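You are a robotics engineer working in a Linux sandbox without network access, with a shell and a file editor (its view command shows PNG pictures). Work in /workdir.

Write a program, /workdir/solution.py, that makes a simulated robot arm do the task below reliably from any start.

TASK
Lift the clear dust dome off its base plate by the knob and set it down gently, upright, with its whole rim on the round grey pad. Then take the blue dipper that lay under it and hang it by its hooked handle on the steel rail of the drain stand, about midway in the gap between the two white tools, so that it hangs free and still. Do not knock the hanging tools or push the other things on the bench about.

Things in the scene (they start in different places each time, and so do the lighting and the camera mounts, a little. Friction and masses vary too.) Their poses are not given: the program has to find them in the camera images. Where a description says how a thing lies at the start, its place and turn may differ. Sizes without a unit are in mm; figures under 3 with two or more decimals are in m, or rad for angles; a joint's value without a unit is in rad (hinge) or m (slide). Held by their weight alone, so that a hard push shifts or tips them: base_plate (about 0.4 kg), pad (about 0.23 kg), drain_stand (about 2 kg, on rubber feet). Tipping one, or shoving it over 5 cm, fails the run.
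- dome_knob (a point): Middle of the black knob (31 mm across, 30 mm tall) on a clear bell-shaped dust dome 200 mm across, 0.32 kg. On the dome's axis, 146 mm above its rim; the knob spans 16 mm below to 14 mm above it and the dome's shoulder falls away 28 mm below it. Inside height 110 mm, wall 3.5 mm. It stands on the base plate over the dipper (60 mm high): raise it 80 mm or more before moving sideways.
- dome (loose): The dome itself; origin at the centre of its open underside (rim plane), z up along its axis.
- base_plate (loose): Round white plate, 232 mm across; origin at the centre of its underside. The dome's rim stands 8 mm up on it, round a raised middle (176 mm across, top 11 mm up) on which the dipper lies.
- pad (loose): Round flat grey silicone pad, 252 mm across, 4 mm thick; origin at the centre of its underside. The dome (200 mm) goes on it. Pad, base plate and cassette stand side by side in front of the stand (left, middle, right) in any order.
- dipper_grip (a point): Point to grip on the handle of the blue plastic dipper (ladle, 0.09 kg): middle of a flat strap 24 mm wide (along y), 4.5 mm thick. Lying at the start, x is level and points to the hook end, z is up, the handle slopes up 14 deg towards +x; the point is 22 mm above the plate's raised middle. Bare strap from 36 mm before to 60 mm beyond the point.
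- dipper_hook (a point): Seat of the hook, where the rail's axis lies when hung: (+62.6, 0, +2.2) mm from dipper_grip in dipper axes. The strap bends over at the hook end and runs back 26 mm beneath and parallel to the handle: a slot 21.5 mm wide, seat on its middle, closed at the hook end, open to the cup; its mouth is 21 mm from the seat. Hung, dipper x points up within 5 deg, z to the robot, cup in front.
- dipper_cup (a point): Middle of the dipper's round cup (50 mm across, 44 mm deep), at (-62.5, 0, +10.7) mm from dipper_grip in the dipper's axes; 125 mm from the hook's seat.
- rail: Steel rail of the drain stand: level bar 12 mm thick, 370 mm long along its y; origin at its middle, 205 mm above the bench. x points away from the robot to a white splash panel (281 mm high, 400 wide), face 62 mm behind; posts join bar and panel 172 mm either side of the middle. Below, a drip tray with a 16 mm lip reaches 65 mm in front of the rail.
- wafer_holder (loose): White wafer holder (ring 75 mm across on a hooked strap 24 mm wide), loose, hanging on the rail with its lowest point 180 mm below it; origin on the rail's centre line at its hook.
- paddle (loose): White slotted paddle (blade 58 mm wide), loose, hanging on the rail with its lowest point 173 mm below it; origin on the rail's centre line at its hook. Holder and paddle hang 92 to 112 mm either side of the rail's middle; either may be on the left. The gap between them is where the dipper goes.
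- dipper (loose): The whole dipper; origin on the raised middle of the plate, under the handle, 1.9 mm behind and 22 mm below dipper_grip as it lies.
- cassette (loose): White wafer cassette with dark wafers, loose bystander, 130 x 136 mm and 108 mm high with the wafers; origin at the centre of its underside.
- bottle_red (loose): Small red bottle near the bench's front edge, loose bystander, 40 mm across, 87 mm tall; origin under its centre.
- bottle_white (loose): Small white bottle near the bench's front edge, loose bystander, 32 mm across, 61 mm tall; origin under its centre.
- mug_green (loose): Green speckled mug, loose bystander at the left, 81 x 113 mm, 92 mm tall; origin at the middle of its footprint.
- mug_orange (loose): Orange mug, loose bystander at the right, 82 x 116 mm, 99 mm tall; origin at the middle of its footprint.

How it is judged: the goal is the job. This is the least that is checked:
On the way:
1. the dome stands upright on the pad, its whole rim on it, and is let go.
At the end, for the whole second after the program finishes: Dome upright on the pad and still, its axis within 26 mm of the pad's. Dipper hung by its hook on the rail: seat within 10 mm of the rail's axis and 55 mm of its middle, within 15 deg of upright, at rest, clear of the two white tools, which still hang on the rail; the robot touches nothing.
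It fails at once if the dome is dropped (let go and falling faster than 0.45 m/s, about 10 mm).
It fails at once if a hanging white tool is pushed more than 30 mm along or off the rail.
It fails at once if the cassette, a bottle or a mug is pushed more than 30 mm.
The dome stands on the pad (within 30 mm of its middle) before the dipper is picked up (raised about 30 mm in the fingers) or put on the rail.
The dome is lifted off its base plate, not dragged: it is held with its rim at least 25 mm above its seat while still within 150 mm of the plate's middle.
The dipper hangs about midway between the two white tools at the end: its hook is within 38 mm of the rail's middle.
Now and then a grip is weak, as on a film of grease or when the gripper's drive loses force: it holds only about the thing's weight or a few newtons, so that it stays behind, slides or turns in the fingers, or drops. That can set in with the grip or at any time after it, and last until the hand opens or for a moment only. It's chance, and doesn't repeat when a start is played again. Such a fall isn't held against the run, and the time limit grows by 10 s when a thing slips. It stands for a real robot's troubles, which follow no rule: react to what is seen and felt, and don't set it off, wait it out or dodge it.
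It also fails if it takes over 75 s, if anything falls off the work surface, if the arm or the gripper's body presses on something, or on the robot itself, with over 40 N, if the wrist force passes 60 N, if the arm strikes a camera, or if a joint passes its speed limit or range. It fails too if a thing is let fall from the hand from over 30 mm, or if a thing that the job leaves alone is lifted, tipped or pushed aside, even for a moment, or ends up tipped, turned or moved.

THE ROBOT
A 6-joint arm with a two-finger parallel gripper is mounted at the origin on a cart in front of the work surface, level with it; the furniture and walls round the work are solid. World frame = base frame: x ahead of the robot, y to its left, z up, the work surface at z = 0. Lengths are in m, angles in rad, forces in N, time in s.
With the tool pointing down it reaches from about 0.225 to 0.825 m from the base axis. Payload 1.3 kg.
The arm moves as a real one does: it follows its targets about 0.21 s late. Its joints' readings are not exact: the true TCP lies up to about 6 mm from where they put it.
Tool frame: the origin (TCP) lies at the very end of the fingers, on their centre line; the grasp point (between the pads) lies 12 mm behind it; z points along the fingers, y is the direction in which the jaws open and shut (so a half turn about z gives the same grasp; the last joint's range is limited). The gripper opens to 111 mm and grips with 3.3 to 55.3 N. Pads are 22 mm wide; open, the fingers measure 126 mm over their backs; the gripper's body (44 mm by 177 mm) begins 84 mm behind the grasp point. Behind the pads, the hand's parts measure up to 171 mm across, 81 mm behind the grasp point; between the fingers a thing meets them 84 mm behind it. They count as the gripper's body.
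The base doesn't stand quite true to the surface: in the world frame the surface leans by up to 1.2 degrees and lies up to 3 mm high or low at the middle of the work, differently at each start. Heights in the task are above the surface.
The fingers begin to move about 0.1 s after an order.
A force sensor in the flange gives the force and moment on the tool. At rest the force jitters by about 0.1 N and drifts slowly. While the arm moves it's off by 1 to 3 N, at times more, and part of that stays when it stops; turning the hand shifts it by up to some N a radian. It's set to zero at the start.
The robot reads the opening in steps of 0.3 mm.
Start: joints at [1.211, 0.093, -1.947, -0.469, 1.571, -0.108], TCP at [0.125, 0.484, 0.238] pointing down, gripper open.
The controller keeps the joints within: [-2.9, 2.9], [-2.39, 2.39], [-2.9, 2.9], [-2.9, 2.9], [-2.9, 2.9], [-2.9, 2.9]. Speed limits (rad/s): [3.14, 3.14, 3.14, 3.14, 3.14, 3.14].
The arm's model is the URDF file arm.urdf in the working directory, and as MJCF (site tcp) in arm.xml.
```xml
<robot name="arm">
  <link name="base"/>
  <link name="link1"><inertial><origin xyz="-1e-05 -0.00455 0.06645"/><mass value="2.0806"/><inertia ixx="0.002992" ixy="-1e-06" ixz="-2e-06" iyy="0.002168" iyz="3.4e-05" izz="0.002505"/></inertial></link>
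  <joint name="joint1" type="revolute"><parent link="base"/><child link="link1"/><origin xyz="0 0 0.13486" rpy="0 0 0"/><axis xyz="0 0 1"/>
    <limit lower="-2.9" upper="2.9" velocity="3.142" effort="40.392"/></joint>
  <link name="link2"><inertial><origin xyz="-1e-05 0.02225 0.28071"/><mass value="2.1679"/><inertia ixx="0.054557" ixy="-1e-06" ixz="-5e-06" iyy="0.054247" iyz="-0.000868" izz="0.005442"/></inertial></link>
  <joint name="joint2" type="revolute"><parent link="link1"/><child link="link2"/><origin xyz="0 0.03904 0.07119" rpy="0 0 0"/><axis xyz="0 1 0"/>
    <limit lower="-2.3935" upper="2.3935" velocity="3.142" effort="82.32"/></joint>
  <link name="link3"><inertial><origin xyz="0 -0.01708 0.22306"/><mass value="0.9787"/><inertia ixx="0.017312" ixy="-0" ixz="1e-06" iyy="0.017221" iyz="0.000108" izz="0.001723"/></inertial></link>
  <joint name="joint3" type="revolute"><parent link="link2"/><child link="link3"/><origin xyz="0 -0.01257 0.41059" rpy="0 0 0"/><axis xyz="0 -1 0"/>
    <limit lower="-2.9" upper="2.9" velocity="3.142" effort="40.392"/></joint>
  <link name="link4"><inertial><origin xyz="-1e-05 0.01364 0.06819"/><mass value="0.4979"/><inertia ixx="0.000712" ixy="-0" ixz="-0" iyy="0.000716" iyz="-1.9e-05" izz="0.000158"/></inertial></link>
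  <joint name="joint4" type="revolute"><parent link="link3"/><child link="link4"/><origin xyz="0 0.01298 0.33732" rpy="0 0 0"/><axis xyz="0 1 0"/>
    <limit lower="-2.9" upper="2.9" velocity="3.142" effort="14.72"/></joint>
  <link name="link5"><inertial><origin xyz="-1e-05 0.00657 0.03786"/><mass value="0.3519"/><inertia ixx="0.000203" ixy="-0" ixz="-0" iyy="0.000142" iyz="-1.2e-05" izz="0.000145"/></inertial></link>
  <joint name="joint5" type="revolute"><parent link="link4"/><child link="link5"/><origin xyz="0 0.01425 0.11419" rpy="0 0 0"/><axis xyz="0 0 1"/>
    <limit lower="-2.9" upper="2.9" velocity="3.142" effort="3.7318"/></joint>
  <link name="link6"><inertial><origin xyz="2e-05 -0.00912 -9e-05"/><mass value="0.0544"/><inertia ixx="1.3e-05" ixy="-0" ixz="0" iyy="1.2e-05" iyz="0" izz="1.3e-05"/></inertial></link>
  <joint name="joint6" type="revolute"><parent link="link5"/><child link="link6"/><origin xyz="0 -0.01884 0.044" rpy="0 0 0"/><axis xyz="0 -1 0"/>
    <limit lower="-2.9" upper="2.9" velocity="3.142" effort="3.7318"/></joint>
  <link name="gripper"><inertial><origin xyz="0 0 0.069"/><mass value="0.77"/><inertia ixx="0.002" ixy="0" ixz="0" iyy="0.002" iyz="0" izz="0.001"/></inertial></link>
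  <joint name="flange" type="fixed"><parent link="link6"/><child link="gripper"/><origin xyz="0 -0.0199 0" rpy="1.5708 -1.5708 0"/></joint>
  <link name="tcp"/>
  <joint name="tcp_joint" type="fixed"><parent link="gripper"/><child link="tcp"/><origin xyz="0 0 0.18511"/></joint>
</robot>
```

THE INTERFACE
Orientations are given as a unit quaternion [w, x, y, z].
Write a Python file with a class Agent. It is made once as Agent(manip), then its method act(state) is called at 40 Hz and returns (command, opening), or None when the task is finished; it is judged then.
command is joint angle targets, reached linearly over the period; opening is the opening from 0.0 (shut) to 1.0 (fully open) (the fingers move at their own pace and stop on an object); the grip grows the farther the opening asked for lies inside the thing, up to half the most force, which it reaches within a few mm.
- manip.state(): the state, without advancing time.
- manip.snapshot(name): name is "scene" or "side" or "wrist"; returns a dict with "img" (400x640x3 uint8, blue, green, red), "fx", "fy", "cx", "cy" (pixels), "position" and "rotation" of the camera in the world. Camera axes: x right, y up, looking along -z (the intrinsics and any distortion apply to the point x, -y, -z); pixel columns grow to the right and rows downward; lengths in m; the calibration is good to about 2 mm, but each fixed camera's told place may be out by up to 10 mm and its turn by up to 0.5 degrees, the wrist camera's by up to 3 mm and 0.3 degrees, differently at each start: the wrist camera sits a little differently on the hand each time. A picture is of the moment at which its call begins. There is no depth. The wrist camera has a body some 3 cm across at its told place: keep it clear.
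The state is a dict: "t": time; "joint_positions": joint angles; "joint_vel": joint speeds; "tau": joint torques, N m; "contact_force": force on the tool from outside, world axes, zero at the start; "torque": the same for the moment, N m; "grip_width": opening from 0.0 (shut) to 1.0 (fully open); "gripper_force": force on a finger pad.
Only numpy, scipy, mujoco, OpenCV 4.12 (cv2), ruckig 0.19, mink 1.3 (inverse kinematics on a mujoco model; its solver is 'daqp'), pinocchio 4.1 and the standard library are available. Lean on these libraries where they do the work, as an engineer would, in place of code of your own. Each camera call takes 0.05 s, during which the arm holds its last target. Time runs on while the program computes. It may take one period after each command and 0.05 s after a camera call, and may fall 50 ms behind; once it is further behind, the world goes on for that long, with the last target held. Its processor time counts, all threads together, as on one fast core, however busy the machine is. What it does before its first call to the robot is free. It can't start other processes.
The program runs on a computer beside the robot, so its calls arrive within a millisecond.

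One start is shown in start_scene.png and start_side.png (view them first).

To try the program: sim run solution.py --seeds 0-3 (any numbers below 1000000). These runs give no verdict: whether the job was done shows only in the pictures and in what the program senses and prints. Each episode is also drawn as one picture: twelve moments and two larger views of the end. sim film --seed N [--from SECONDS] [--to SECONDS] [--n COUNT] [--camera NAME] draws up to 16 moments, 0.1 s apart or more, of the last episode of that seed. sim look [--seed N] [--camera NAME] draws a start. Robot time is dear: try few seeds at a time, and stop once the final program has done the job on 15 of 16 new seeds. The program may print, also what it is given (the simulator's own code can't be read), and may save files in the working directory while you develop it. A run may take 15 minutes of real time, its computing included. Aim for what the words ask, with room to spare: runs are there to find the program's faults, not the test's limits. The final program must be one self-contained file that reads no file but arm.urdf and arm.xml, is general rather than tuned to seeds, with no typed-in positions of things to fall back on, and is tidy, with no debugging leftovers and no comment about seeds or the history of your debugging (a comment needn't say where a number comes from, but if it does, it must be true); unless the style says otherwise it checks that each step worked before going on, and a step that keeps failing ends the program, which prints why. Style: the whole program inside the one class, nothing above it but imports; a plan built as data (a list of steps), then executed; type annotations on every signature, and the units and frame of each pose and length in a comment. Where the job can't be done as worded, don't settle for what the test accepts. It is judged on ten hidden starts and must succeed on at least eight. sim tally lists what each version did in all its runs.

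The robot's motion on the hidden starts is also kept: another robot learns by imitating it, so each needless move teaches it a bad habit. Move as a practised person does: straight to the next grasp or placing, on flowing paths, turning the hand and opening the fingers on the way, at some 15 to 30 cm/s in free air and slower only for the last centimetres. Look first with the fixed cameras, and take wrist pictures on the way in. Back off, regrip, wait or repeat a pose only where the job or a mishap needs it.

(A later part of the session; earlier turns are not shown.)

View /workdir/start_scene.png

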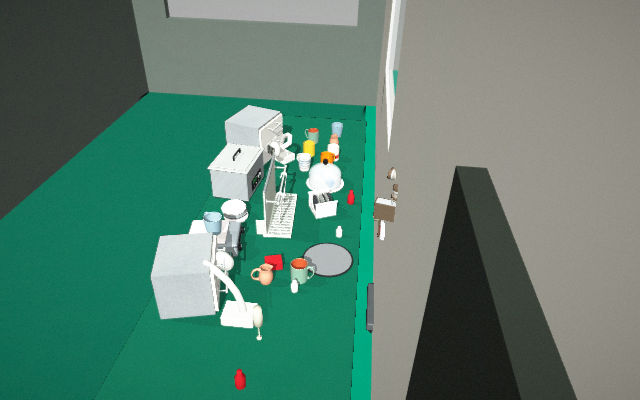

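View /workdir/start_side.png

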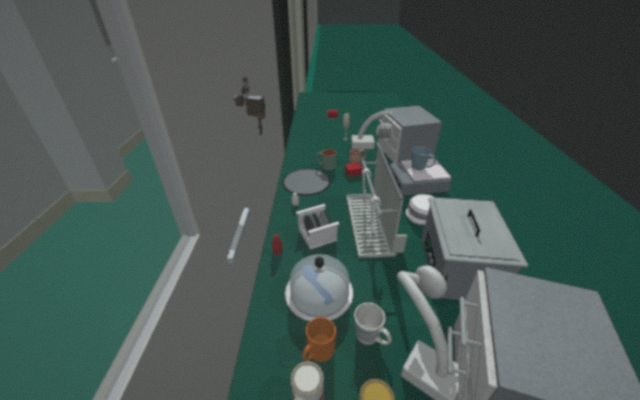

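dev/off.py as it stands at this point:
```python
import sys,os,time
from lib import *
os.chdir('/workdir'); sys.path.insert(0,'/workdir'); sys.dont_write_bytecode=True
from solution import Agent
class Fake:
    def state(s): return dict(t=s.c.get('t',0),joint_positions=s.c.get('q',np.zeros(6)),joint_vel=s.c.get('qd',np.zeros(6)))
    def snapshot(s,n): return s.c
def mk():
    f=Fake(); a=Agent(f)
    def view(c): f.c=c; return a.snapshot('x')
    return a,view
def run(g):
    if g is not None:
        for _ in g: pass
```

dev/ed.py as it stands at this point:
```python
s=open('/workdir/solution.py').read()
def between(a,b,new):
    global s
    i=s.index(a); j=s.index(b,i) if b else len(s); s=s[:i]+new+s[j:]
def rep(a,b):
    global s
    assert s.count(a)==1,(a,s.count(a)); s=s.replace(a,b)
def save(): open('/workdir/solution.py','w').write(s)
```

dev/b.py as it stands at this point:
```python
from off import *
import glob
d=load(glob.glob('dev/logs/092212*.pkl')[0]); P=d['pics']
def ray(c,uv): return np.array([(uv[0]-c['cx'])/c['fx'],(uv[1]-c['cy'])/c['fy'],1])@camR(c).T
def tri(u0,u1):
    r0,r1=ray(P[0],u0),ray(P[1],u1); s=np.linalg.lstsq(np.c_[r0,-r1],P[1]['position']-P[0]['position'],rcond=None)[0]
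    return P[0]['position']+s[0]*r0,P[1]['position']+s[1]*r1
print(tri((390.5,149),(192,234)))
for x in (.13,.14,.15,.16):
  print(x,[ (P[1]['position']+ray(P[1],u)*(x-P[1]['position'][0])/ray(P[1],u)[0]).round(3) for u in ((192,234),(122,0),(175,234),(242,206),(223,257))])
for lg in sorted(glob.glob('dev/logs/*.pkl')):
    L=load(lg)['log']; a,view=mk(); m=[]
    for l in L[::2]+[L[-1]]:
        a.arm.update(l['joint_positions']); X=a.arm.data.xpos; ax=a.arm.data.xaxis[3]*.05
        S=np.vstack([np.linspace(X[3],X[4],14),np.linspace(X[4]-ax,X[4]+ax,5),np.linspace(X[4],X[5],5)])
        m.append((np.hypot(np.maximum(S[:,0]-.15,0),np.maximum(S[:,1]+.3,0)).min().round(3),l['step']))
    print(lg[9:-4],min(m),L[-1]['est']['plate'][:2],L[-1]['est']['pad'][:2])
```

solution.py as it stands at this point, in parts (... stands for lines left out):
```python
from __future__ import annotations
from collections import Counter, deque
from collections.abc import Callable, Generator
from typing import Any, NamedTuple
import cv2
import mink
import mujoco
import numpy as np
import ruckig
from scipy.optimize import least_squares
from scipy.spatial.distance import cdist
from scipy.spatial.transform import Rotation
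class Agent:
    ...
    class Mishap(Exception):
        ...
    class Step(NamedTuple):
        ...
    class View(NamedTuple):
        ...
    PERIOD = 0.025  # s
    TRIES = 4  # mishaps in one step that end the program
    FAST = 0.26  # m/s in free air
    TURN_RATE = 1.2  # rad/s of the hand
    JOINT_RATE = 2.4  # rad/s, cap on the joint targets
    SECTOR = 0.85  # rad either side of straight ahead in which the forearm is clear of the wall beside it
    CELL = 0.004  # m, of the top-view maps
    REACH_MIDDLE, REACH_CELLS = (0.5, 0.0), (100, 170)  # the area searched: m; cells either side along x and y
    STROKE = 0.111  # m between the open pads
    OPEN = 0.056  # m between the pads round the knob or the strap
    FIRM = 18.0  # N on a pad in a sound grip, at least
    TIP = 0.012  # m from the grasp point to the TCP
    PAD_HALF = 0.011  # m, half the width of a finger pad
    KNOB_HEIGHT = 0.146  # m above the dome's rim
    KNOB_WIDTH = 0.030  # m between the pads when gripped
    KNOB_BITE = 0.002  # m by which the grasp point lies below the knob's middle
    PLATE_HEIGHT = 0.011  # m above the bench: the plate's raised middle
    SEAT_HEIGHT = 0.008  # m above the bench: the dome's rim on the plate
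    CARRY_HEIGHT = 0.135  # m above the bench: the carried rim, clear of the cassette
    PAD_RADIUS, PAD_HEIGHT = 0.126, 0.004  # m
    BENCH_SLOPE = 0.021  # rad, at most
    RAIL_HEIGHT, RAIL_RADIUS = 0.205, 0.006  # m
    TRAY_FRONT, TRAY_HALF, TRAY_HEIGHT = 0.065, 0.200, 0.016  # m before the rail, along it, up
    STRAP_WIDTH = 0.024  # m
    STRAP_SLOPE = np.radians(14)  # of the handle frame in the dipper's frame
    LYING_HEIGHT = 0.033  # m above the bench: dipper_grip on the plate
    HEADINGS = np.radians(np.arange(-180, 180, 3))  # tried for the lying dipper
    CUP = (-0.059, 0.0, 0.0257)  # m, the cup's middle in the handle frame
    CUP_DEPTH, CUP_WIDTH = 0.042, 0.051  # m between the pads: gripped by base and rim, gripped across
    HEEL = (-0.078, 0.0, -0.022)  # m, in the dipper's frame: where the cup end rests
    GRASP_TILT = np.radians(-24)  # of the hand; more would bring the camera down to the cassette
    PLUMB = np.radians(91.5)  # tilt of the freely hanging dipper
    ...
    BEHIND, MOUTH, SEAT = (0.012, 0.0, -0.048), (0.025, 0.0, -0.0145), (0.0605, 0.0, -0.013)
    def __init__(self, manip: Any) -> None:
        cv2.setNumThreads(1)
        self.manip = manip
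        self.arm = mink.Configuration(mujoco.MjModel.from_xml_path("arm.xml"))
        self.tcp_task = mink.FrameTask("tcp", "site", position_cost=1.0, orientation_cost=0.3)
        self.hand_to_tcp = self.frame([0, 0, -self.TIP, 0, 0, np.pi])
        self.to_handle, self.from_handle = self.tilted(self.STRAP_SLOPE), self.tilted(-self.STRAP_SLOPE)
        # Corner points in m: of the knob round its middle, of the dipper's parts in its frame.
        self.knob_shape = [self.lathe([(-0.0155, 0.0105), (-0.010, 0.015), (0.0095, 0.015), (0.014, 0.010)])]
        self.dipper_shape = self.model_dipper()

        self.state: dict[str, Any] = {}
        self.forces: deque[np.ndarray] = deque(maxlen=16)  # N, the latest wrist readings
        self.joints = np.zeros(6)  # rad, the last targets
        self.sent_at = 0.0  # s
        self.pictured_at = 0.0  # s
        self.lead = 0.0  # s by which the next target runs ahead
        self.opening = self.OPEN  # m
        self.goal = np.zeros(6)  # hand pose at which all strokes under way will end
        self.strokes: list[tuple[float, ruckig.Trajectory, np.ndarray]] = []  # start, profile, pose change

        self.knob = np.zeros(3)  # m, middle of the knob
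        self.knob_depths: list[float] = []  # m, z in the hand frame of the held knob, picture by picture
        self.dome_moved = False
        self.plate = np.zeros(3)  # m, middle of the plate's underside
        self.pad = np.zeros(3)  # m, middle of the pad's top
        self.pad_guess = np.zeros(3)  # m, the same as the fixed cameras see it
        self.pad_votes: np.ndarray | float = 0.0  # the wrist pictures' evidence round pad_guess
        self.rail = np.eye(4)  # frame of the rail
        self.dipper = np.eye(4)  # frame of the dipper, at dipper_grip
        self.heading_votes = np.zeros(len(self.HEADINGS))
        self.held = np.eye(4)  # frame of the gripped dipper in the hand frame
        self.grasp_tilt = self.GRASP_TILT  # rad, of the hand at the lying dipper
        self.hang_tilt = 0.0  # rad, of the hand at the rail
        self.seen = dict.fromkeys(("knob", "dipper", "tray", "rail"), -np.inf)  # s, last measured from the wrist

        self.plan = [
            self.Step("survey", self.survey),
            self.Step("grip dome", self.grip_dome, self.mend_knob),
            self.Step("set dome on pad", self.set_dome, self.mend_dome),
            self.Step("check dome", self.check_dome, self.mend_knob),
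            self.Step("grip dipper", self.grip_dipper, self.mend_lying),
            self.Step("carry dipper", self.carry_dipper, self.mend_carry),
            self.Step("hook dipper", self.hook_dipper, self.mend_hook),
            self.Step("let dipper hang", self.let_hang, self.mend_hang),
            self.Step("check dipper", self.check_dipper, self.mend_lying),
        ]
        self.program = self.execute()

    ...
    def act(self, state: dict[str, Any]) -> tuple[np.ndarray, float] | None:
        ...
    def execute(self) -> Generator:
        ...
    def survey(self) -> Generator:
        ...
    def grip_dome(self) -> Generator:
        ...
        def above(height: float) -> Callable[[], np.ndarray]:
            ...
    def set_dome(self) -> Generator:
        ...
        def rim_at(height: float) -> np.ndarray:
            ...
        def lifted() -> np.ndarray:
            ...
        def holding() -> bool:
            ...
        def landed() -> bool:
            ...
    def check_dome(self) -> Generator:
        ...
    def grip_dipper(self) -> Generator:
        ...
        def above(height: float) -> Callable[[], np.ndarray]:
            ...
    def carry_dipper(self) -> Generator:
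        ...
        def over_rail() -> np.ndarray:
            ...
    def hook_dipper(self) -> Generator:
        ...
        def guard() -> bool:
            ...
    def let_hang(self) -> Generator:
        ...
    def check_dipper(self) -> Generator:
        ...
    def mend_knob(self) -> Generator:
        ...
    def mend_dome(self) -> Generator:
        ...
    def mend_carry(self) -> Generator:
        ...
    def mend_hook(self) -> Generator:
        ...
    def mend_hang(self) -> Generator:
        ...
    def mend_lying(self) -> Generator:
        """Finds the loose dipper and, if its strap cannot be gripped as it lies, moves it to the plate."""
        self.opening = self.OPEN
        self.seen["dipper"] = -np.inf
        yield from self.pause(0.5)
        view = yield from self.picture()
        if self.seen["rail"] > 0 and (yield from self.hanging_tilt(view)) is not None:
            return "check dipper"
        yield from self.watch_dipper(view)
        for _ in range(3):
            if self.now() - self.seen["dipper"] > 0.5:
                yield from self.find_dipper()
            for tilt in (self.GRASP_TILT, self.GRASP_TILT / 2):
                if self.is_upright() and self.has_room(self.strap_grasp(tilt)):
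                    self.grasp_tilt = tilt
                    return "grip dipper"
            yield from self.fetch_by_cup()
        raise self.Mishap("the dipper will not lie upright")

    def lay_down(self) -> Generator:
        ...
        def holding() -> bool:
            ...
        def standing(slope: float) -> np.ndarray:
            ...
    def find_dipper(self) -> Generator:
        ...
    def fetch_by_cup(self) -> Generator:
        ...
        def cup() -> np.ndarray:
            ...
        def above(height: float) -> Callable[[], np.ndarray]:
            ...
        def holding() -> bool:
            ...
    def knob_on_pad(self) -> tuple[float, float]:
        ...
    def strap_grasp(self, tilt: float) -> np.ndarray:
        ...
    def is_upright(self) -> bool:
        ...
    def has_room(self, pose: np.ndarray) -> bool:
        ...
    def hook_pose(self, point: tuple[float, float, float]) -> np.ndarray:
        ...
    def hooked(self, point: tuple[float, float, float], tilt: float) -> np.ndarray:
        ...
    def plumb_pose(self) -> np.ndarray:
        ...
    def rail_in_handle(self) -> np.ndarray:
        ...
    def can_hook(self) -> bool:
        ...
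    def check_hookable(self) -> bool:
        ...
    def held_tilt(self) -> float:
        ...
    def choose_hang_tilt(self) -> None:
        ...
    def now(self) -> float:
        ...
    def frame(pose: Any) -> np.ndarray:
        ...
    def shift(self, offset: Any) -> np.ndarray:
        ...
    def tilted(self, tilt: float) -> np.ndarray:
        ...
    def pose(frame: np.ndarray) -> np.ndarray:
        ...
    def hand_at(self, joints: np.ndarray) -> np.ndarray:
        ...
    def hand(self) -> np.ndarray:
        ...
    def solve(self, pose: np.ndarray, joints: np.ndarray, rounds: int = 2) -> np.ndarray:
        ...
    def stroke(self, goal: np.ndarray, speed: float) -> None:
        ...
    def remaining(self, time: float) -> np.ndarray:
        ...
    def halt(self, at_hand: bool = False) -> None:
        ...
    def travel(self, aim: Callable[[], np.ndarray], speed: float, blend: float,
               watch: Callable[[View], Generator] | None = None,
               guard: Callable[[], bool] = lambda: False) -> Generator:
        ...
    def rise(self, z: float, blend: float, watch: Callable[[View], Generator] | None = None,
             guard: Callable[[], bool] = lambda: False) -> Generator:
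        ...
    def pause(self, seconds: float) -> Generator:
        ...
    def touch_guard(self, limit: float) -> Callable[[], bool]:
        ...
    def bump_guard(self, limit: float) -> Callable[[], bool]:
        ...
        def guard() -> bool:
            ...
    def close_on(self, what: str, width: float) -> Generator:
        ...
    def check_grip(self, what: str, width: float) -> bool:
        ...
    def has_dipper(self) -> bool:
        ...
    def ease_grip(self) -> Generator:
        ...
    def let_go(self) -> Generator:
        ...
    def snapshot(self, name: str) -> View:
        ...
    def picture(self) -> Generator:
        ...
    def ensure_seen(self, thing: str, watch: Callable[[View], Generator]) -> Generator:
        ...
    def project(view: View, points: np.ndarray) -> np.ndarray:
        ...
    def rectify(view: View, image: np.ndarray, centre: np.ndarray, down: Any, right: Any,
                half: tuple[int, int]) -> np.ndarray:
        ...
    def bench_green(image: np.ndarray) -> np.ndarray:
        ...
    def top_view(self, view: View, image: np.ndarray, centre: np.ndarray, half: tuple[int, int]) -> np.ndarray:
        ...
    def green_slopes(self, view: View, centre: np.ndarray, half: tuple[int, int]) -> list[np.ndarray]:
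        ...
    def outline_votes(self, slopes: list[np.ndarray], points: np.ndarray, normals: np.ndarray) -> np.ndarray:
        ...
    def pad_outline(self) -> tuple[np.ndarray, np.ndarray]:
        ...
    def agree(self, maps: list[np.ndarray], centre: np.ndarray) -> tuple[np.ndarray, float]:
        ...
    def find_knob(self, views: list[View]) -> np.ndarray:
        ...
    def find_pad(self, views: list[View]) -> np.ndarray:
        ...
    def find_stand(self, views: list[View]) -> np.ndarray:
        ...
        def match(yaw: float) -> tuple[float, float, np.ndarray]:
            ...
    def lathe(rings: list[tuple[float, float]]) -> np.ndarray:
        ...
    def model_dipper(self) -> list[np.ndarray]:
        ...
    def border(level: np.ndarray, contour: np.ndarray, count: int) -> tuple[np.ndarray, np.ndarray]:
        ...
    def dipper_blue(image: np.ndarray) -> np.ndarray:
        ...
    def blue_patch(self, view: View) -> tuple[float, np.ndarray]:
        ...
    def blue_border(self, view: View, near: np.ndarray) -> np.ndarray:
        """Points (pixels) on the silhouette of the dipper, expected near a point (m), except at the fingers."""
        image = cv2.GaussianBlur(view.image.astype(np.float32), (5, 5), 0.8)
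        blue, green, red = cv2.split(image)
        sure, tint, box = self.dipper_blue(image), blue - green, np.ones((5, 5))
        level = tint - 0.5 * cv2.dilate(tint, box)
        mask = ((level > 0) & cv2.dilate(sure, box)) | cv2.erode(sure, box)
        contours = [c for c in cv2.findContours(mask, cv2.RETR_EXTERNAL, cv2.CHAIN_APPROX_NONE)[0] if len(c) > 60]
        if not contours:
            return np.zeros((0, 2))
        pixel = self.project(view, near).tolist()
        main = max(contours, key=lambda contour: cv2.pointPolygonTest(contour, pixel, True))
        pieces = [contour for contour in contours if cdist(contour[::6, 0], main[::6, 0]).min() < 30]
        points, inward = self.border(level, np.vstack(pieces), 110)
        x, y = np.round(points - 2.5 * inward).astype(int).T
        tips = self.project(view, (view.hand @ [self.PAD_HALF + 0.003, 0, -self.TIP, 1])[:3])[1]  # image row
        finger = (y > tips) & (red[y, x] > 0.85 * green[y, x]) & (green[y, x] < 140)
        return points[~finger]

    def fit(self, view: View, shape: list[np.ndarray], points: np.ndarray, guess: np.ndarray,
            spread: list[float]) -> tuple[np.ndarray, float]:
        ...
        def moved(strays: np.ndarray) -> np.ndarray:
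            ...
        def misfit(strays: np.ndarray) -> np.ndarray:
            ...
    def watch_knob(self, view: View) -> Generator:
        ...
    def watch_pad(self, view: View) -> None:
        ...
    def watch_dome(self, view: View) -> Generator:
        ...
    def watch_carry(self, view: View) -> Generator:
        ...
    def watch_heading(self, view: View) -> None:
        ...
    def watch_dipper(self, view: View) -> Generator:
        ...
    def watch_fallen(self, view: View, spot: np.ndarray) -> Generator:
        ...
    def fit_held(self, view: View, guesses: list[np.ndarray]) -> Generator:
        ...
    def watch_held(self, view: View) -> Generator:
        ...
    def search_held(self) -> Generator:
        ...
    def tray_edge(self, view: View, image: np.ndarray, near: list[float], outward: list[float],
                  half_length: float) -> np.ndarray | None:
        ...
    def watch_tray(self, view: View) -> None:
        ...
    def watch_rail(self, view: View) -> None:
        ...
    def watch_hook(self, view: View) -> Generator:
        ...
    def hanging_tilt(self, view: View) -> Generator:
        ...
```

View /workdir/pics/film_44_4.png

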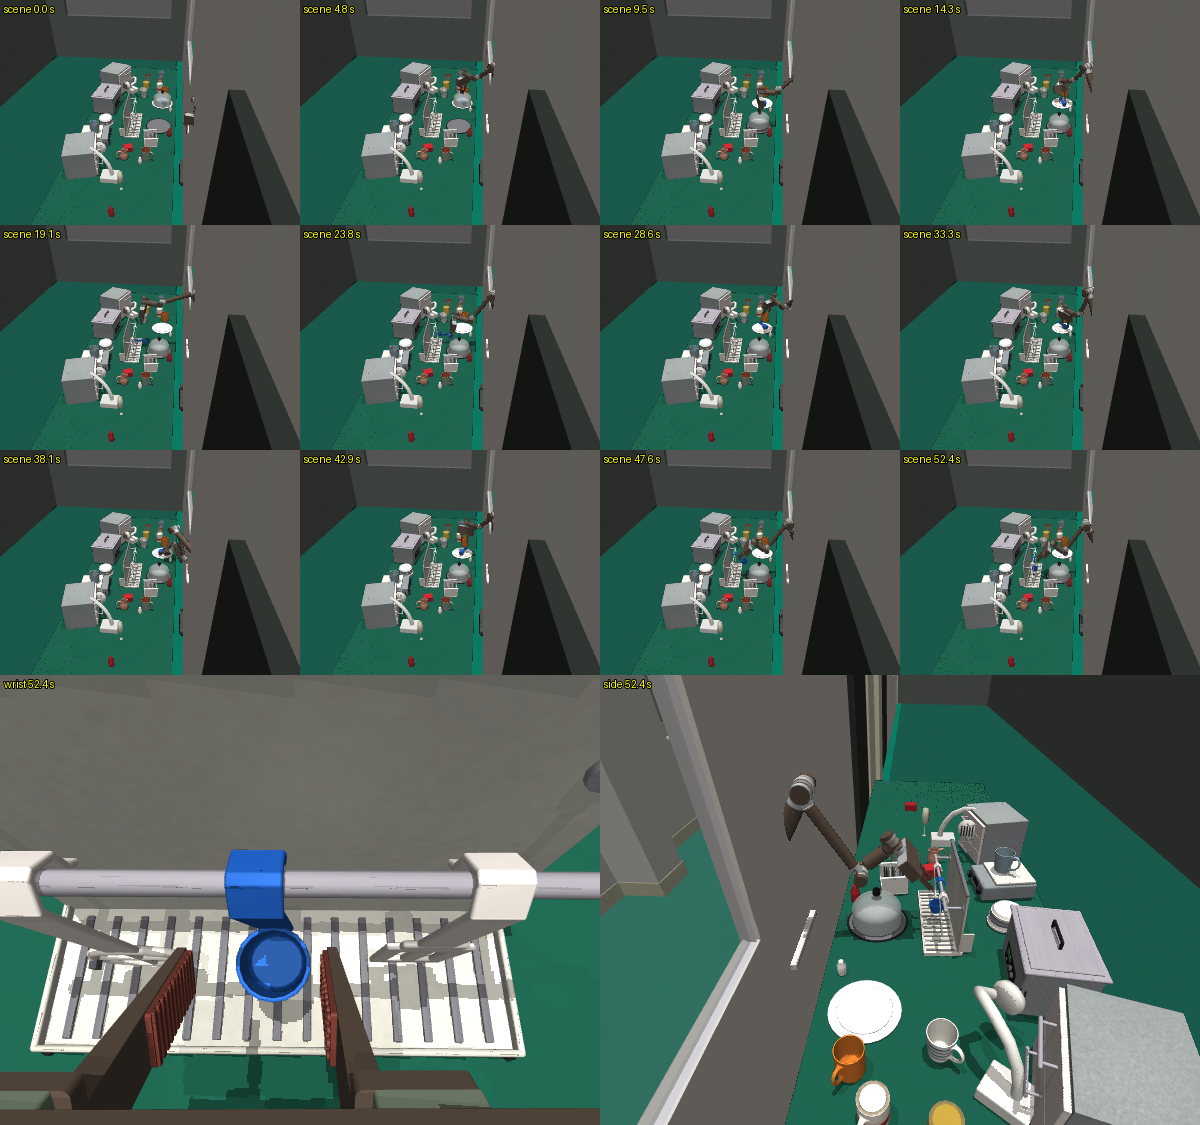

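```bash
cd /workdir/dev; cat > b.py <<'E'
from off import *
import glob
a,view=mk(); D=[];S=[]; ims=[]
for fn in sorted(glob.glob('dev/logs/*.pkl')):
    d=load(fn)
    for c in d['pics']:
        if c['name']!='wrist' or 'dipper' not in c['tag']: continue
        im=cv2.GaussianBlur(c['img'].astype(np.float32),(5,5),.8); m=a.dipper_blue(im); n,lab,st,_=cv2.connectedComponentsWithStats(m)
        for k in range(1,n):
            if st[k,4]<40: continue
            b,g,r=im[lab==k].T; row=(st[k,4],np.median((b-g)/b),np.median(r/b),np.median(b),np.percentile((b-g)/b,5))
            (D if row[1]>.36 else S).append(row)
            if row[1]<.42 and len(ims)<48 and np.random.rand()<.5:
                x,y,w,h=st[k,:4]; cx,cy=np.clip(x+w//2,80,560),np.clip(y+h//2,60,340); p=c['img'].copy(); p[(lab==k)&(np.indices(m.shape).sum(0)%3==0)]=(0,0,255); p=p[cy-60:cy+60,cx-80:cx+80].copy(); cv2.putText(p,f'{row[1]:.2f}',(3,12),0,.45,(0,255,255)); ims.append(p)
for X in (D,S): X=np.array(X); print(len(X)); print(np.percentile(X,[0,1,10,50,90,99,100],axis=0))
while len(ims)%8: ims.append(ims[0]*0)
cv2.imwrite('dev/o.png',np.vstack([np.hstack(ims[i:i+8]) for i in range(0,len(ims),8)]))
E
python3 b.py
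```

View /workdir/dev/o.png

```text
850
[[   40.         0.3667     0.1549    55.4742     0.2298]
 [  113.98       0.3953     0.1767    73.4648     0.2389]
 [ 2648.8        0.4754     0.1879    88.2013     0.2993]
 [11622.         0.5237     0.258    124.7387     0.422 ]
 [16979.8        0.5829     0.3352   183.5282     0.5014]
 [18832.51       0.5945     0.4604   219.8621     0.5453]
 [20046.         0.6107     0.5052   235.521      0.5606]]
89
[[ 40.       0.2073   0.3476  49.7745   0.2004]
 [ 41.76     0.2082   0.348   49.9684   0.2008]
 [ 45.8      0.2106   0.5427  52.7018   0.2012]
 [ 78.       0.2149   0.5741  55.7353   0.2025]
 [434.       0.319    0.584   80.4061   0.221 ]
 [480.52     0.3531   0.5953 116.4663   0.251 ]
 [521.       0.3531   0.6339 116.6946   0.2532]]
```

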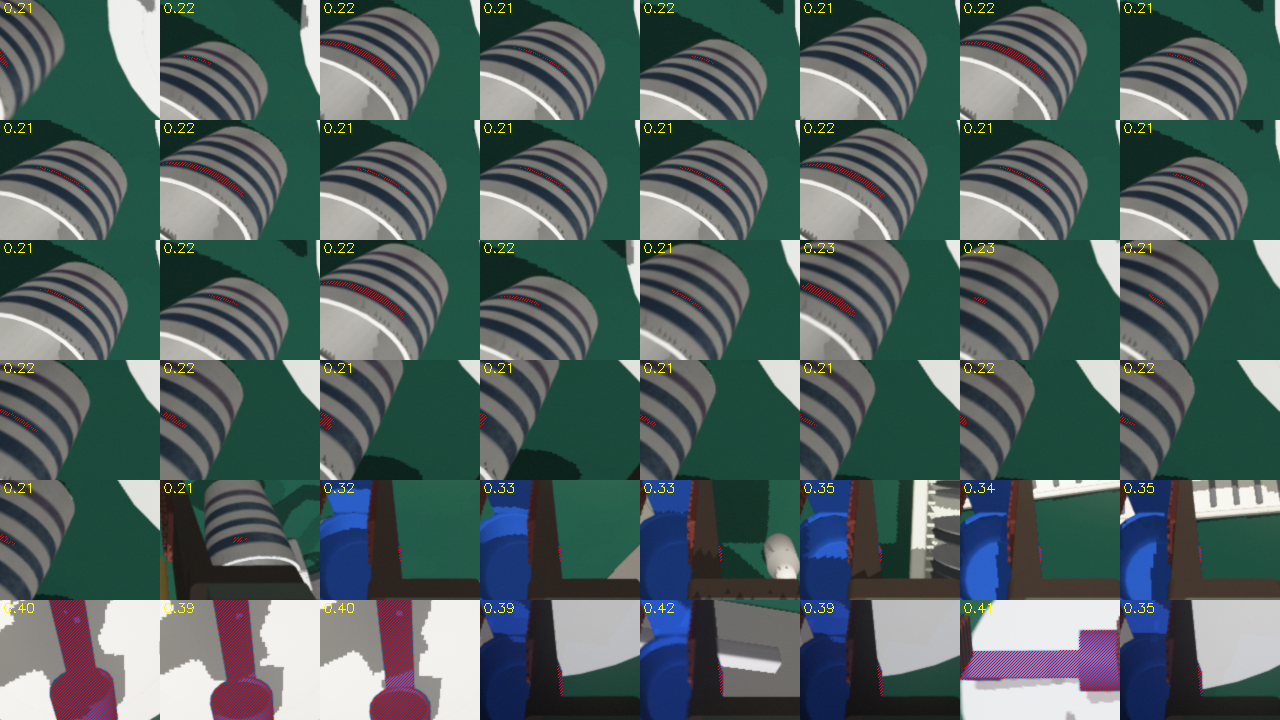

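```bash
cd /workdir/dev; cp ../solution.py pre_deep.py; cat > e.py <<'E'
from ed import *
rep('''        mask = ((level > 0) & cv2.dilate(sure, box)) | cv2.erode(sure, box)
''','''        count, blobs = cv2.connectedComponents(((level > 0) & cv2.dilate(sure, box)) | cv2.erode(sure, box))
        deep = np.bincount(blobs[(tint > 0.33 * blue) & (sure & (blobs > 0) > 0)], minlength=count) > 20
        mask = deep[blobs].astype(np.uint8)  # without paler blue things
''')
rep("blobs[(tint > 0.33 * blue) & (sure & (blobs > 0) > 0)]","blobs[(tint > 0.33 * blue) & (sure > 0) & (blobs > 0)]")
save()
E
python3 e.py; cat > b.py <<'E'
from off import *
import glob
from pre_deep import Agent as Old
a,view=mk(); o=Old(None); n=diff=0; T=[0,0]
for fn in sorted(glob.glob('dev/logs/*.pkl')):
    for c in load(fn)['pics']:
        if c['name']!='wrist' or 'dipper' not in c['tag']: continue
        v=view(c); p=c['est']['dipper'][:3,3] if c['tag']=='grip dipper' else v.hand[:3,3]
        t=time.process_time(); A=a.blue_border(v,p); t1=time.process_time(); B=o.blue_border(v,p); T[0]+=t1-t; T[1]+=time.process_time()-t1; n+=1
        if A.shape!=B.shape: diff+=1; print(fn[9:15],round(c['t'],1),c['tag'],len(A),len(B))
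print(n,diff,np.array(T)/n)
E
OMP_NUM_THREADS=1 PYTHONPATH=/workdir/dev python3 b.py
```

```text
Traceback (most recent call last):
  File "/workdir/dev/b.py", line 1, in <module>
    from off import *
  File "/workdir/dev/off.py", line 2, in <module>
    from lib import *
  File "/workdir/dev/lib.py", line 1, in <module>
    import numpy as np, mujoco, cv2, pickle
ModuleNotFoundError: No module named 'cv2'
```

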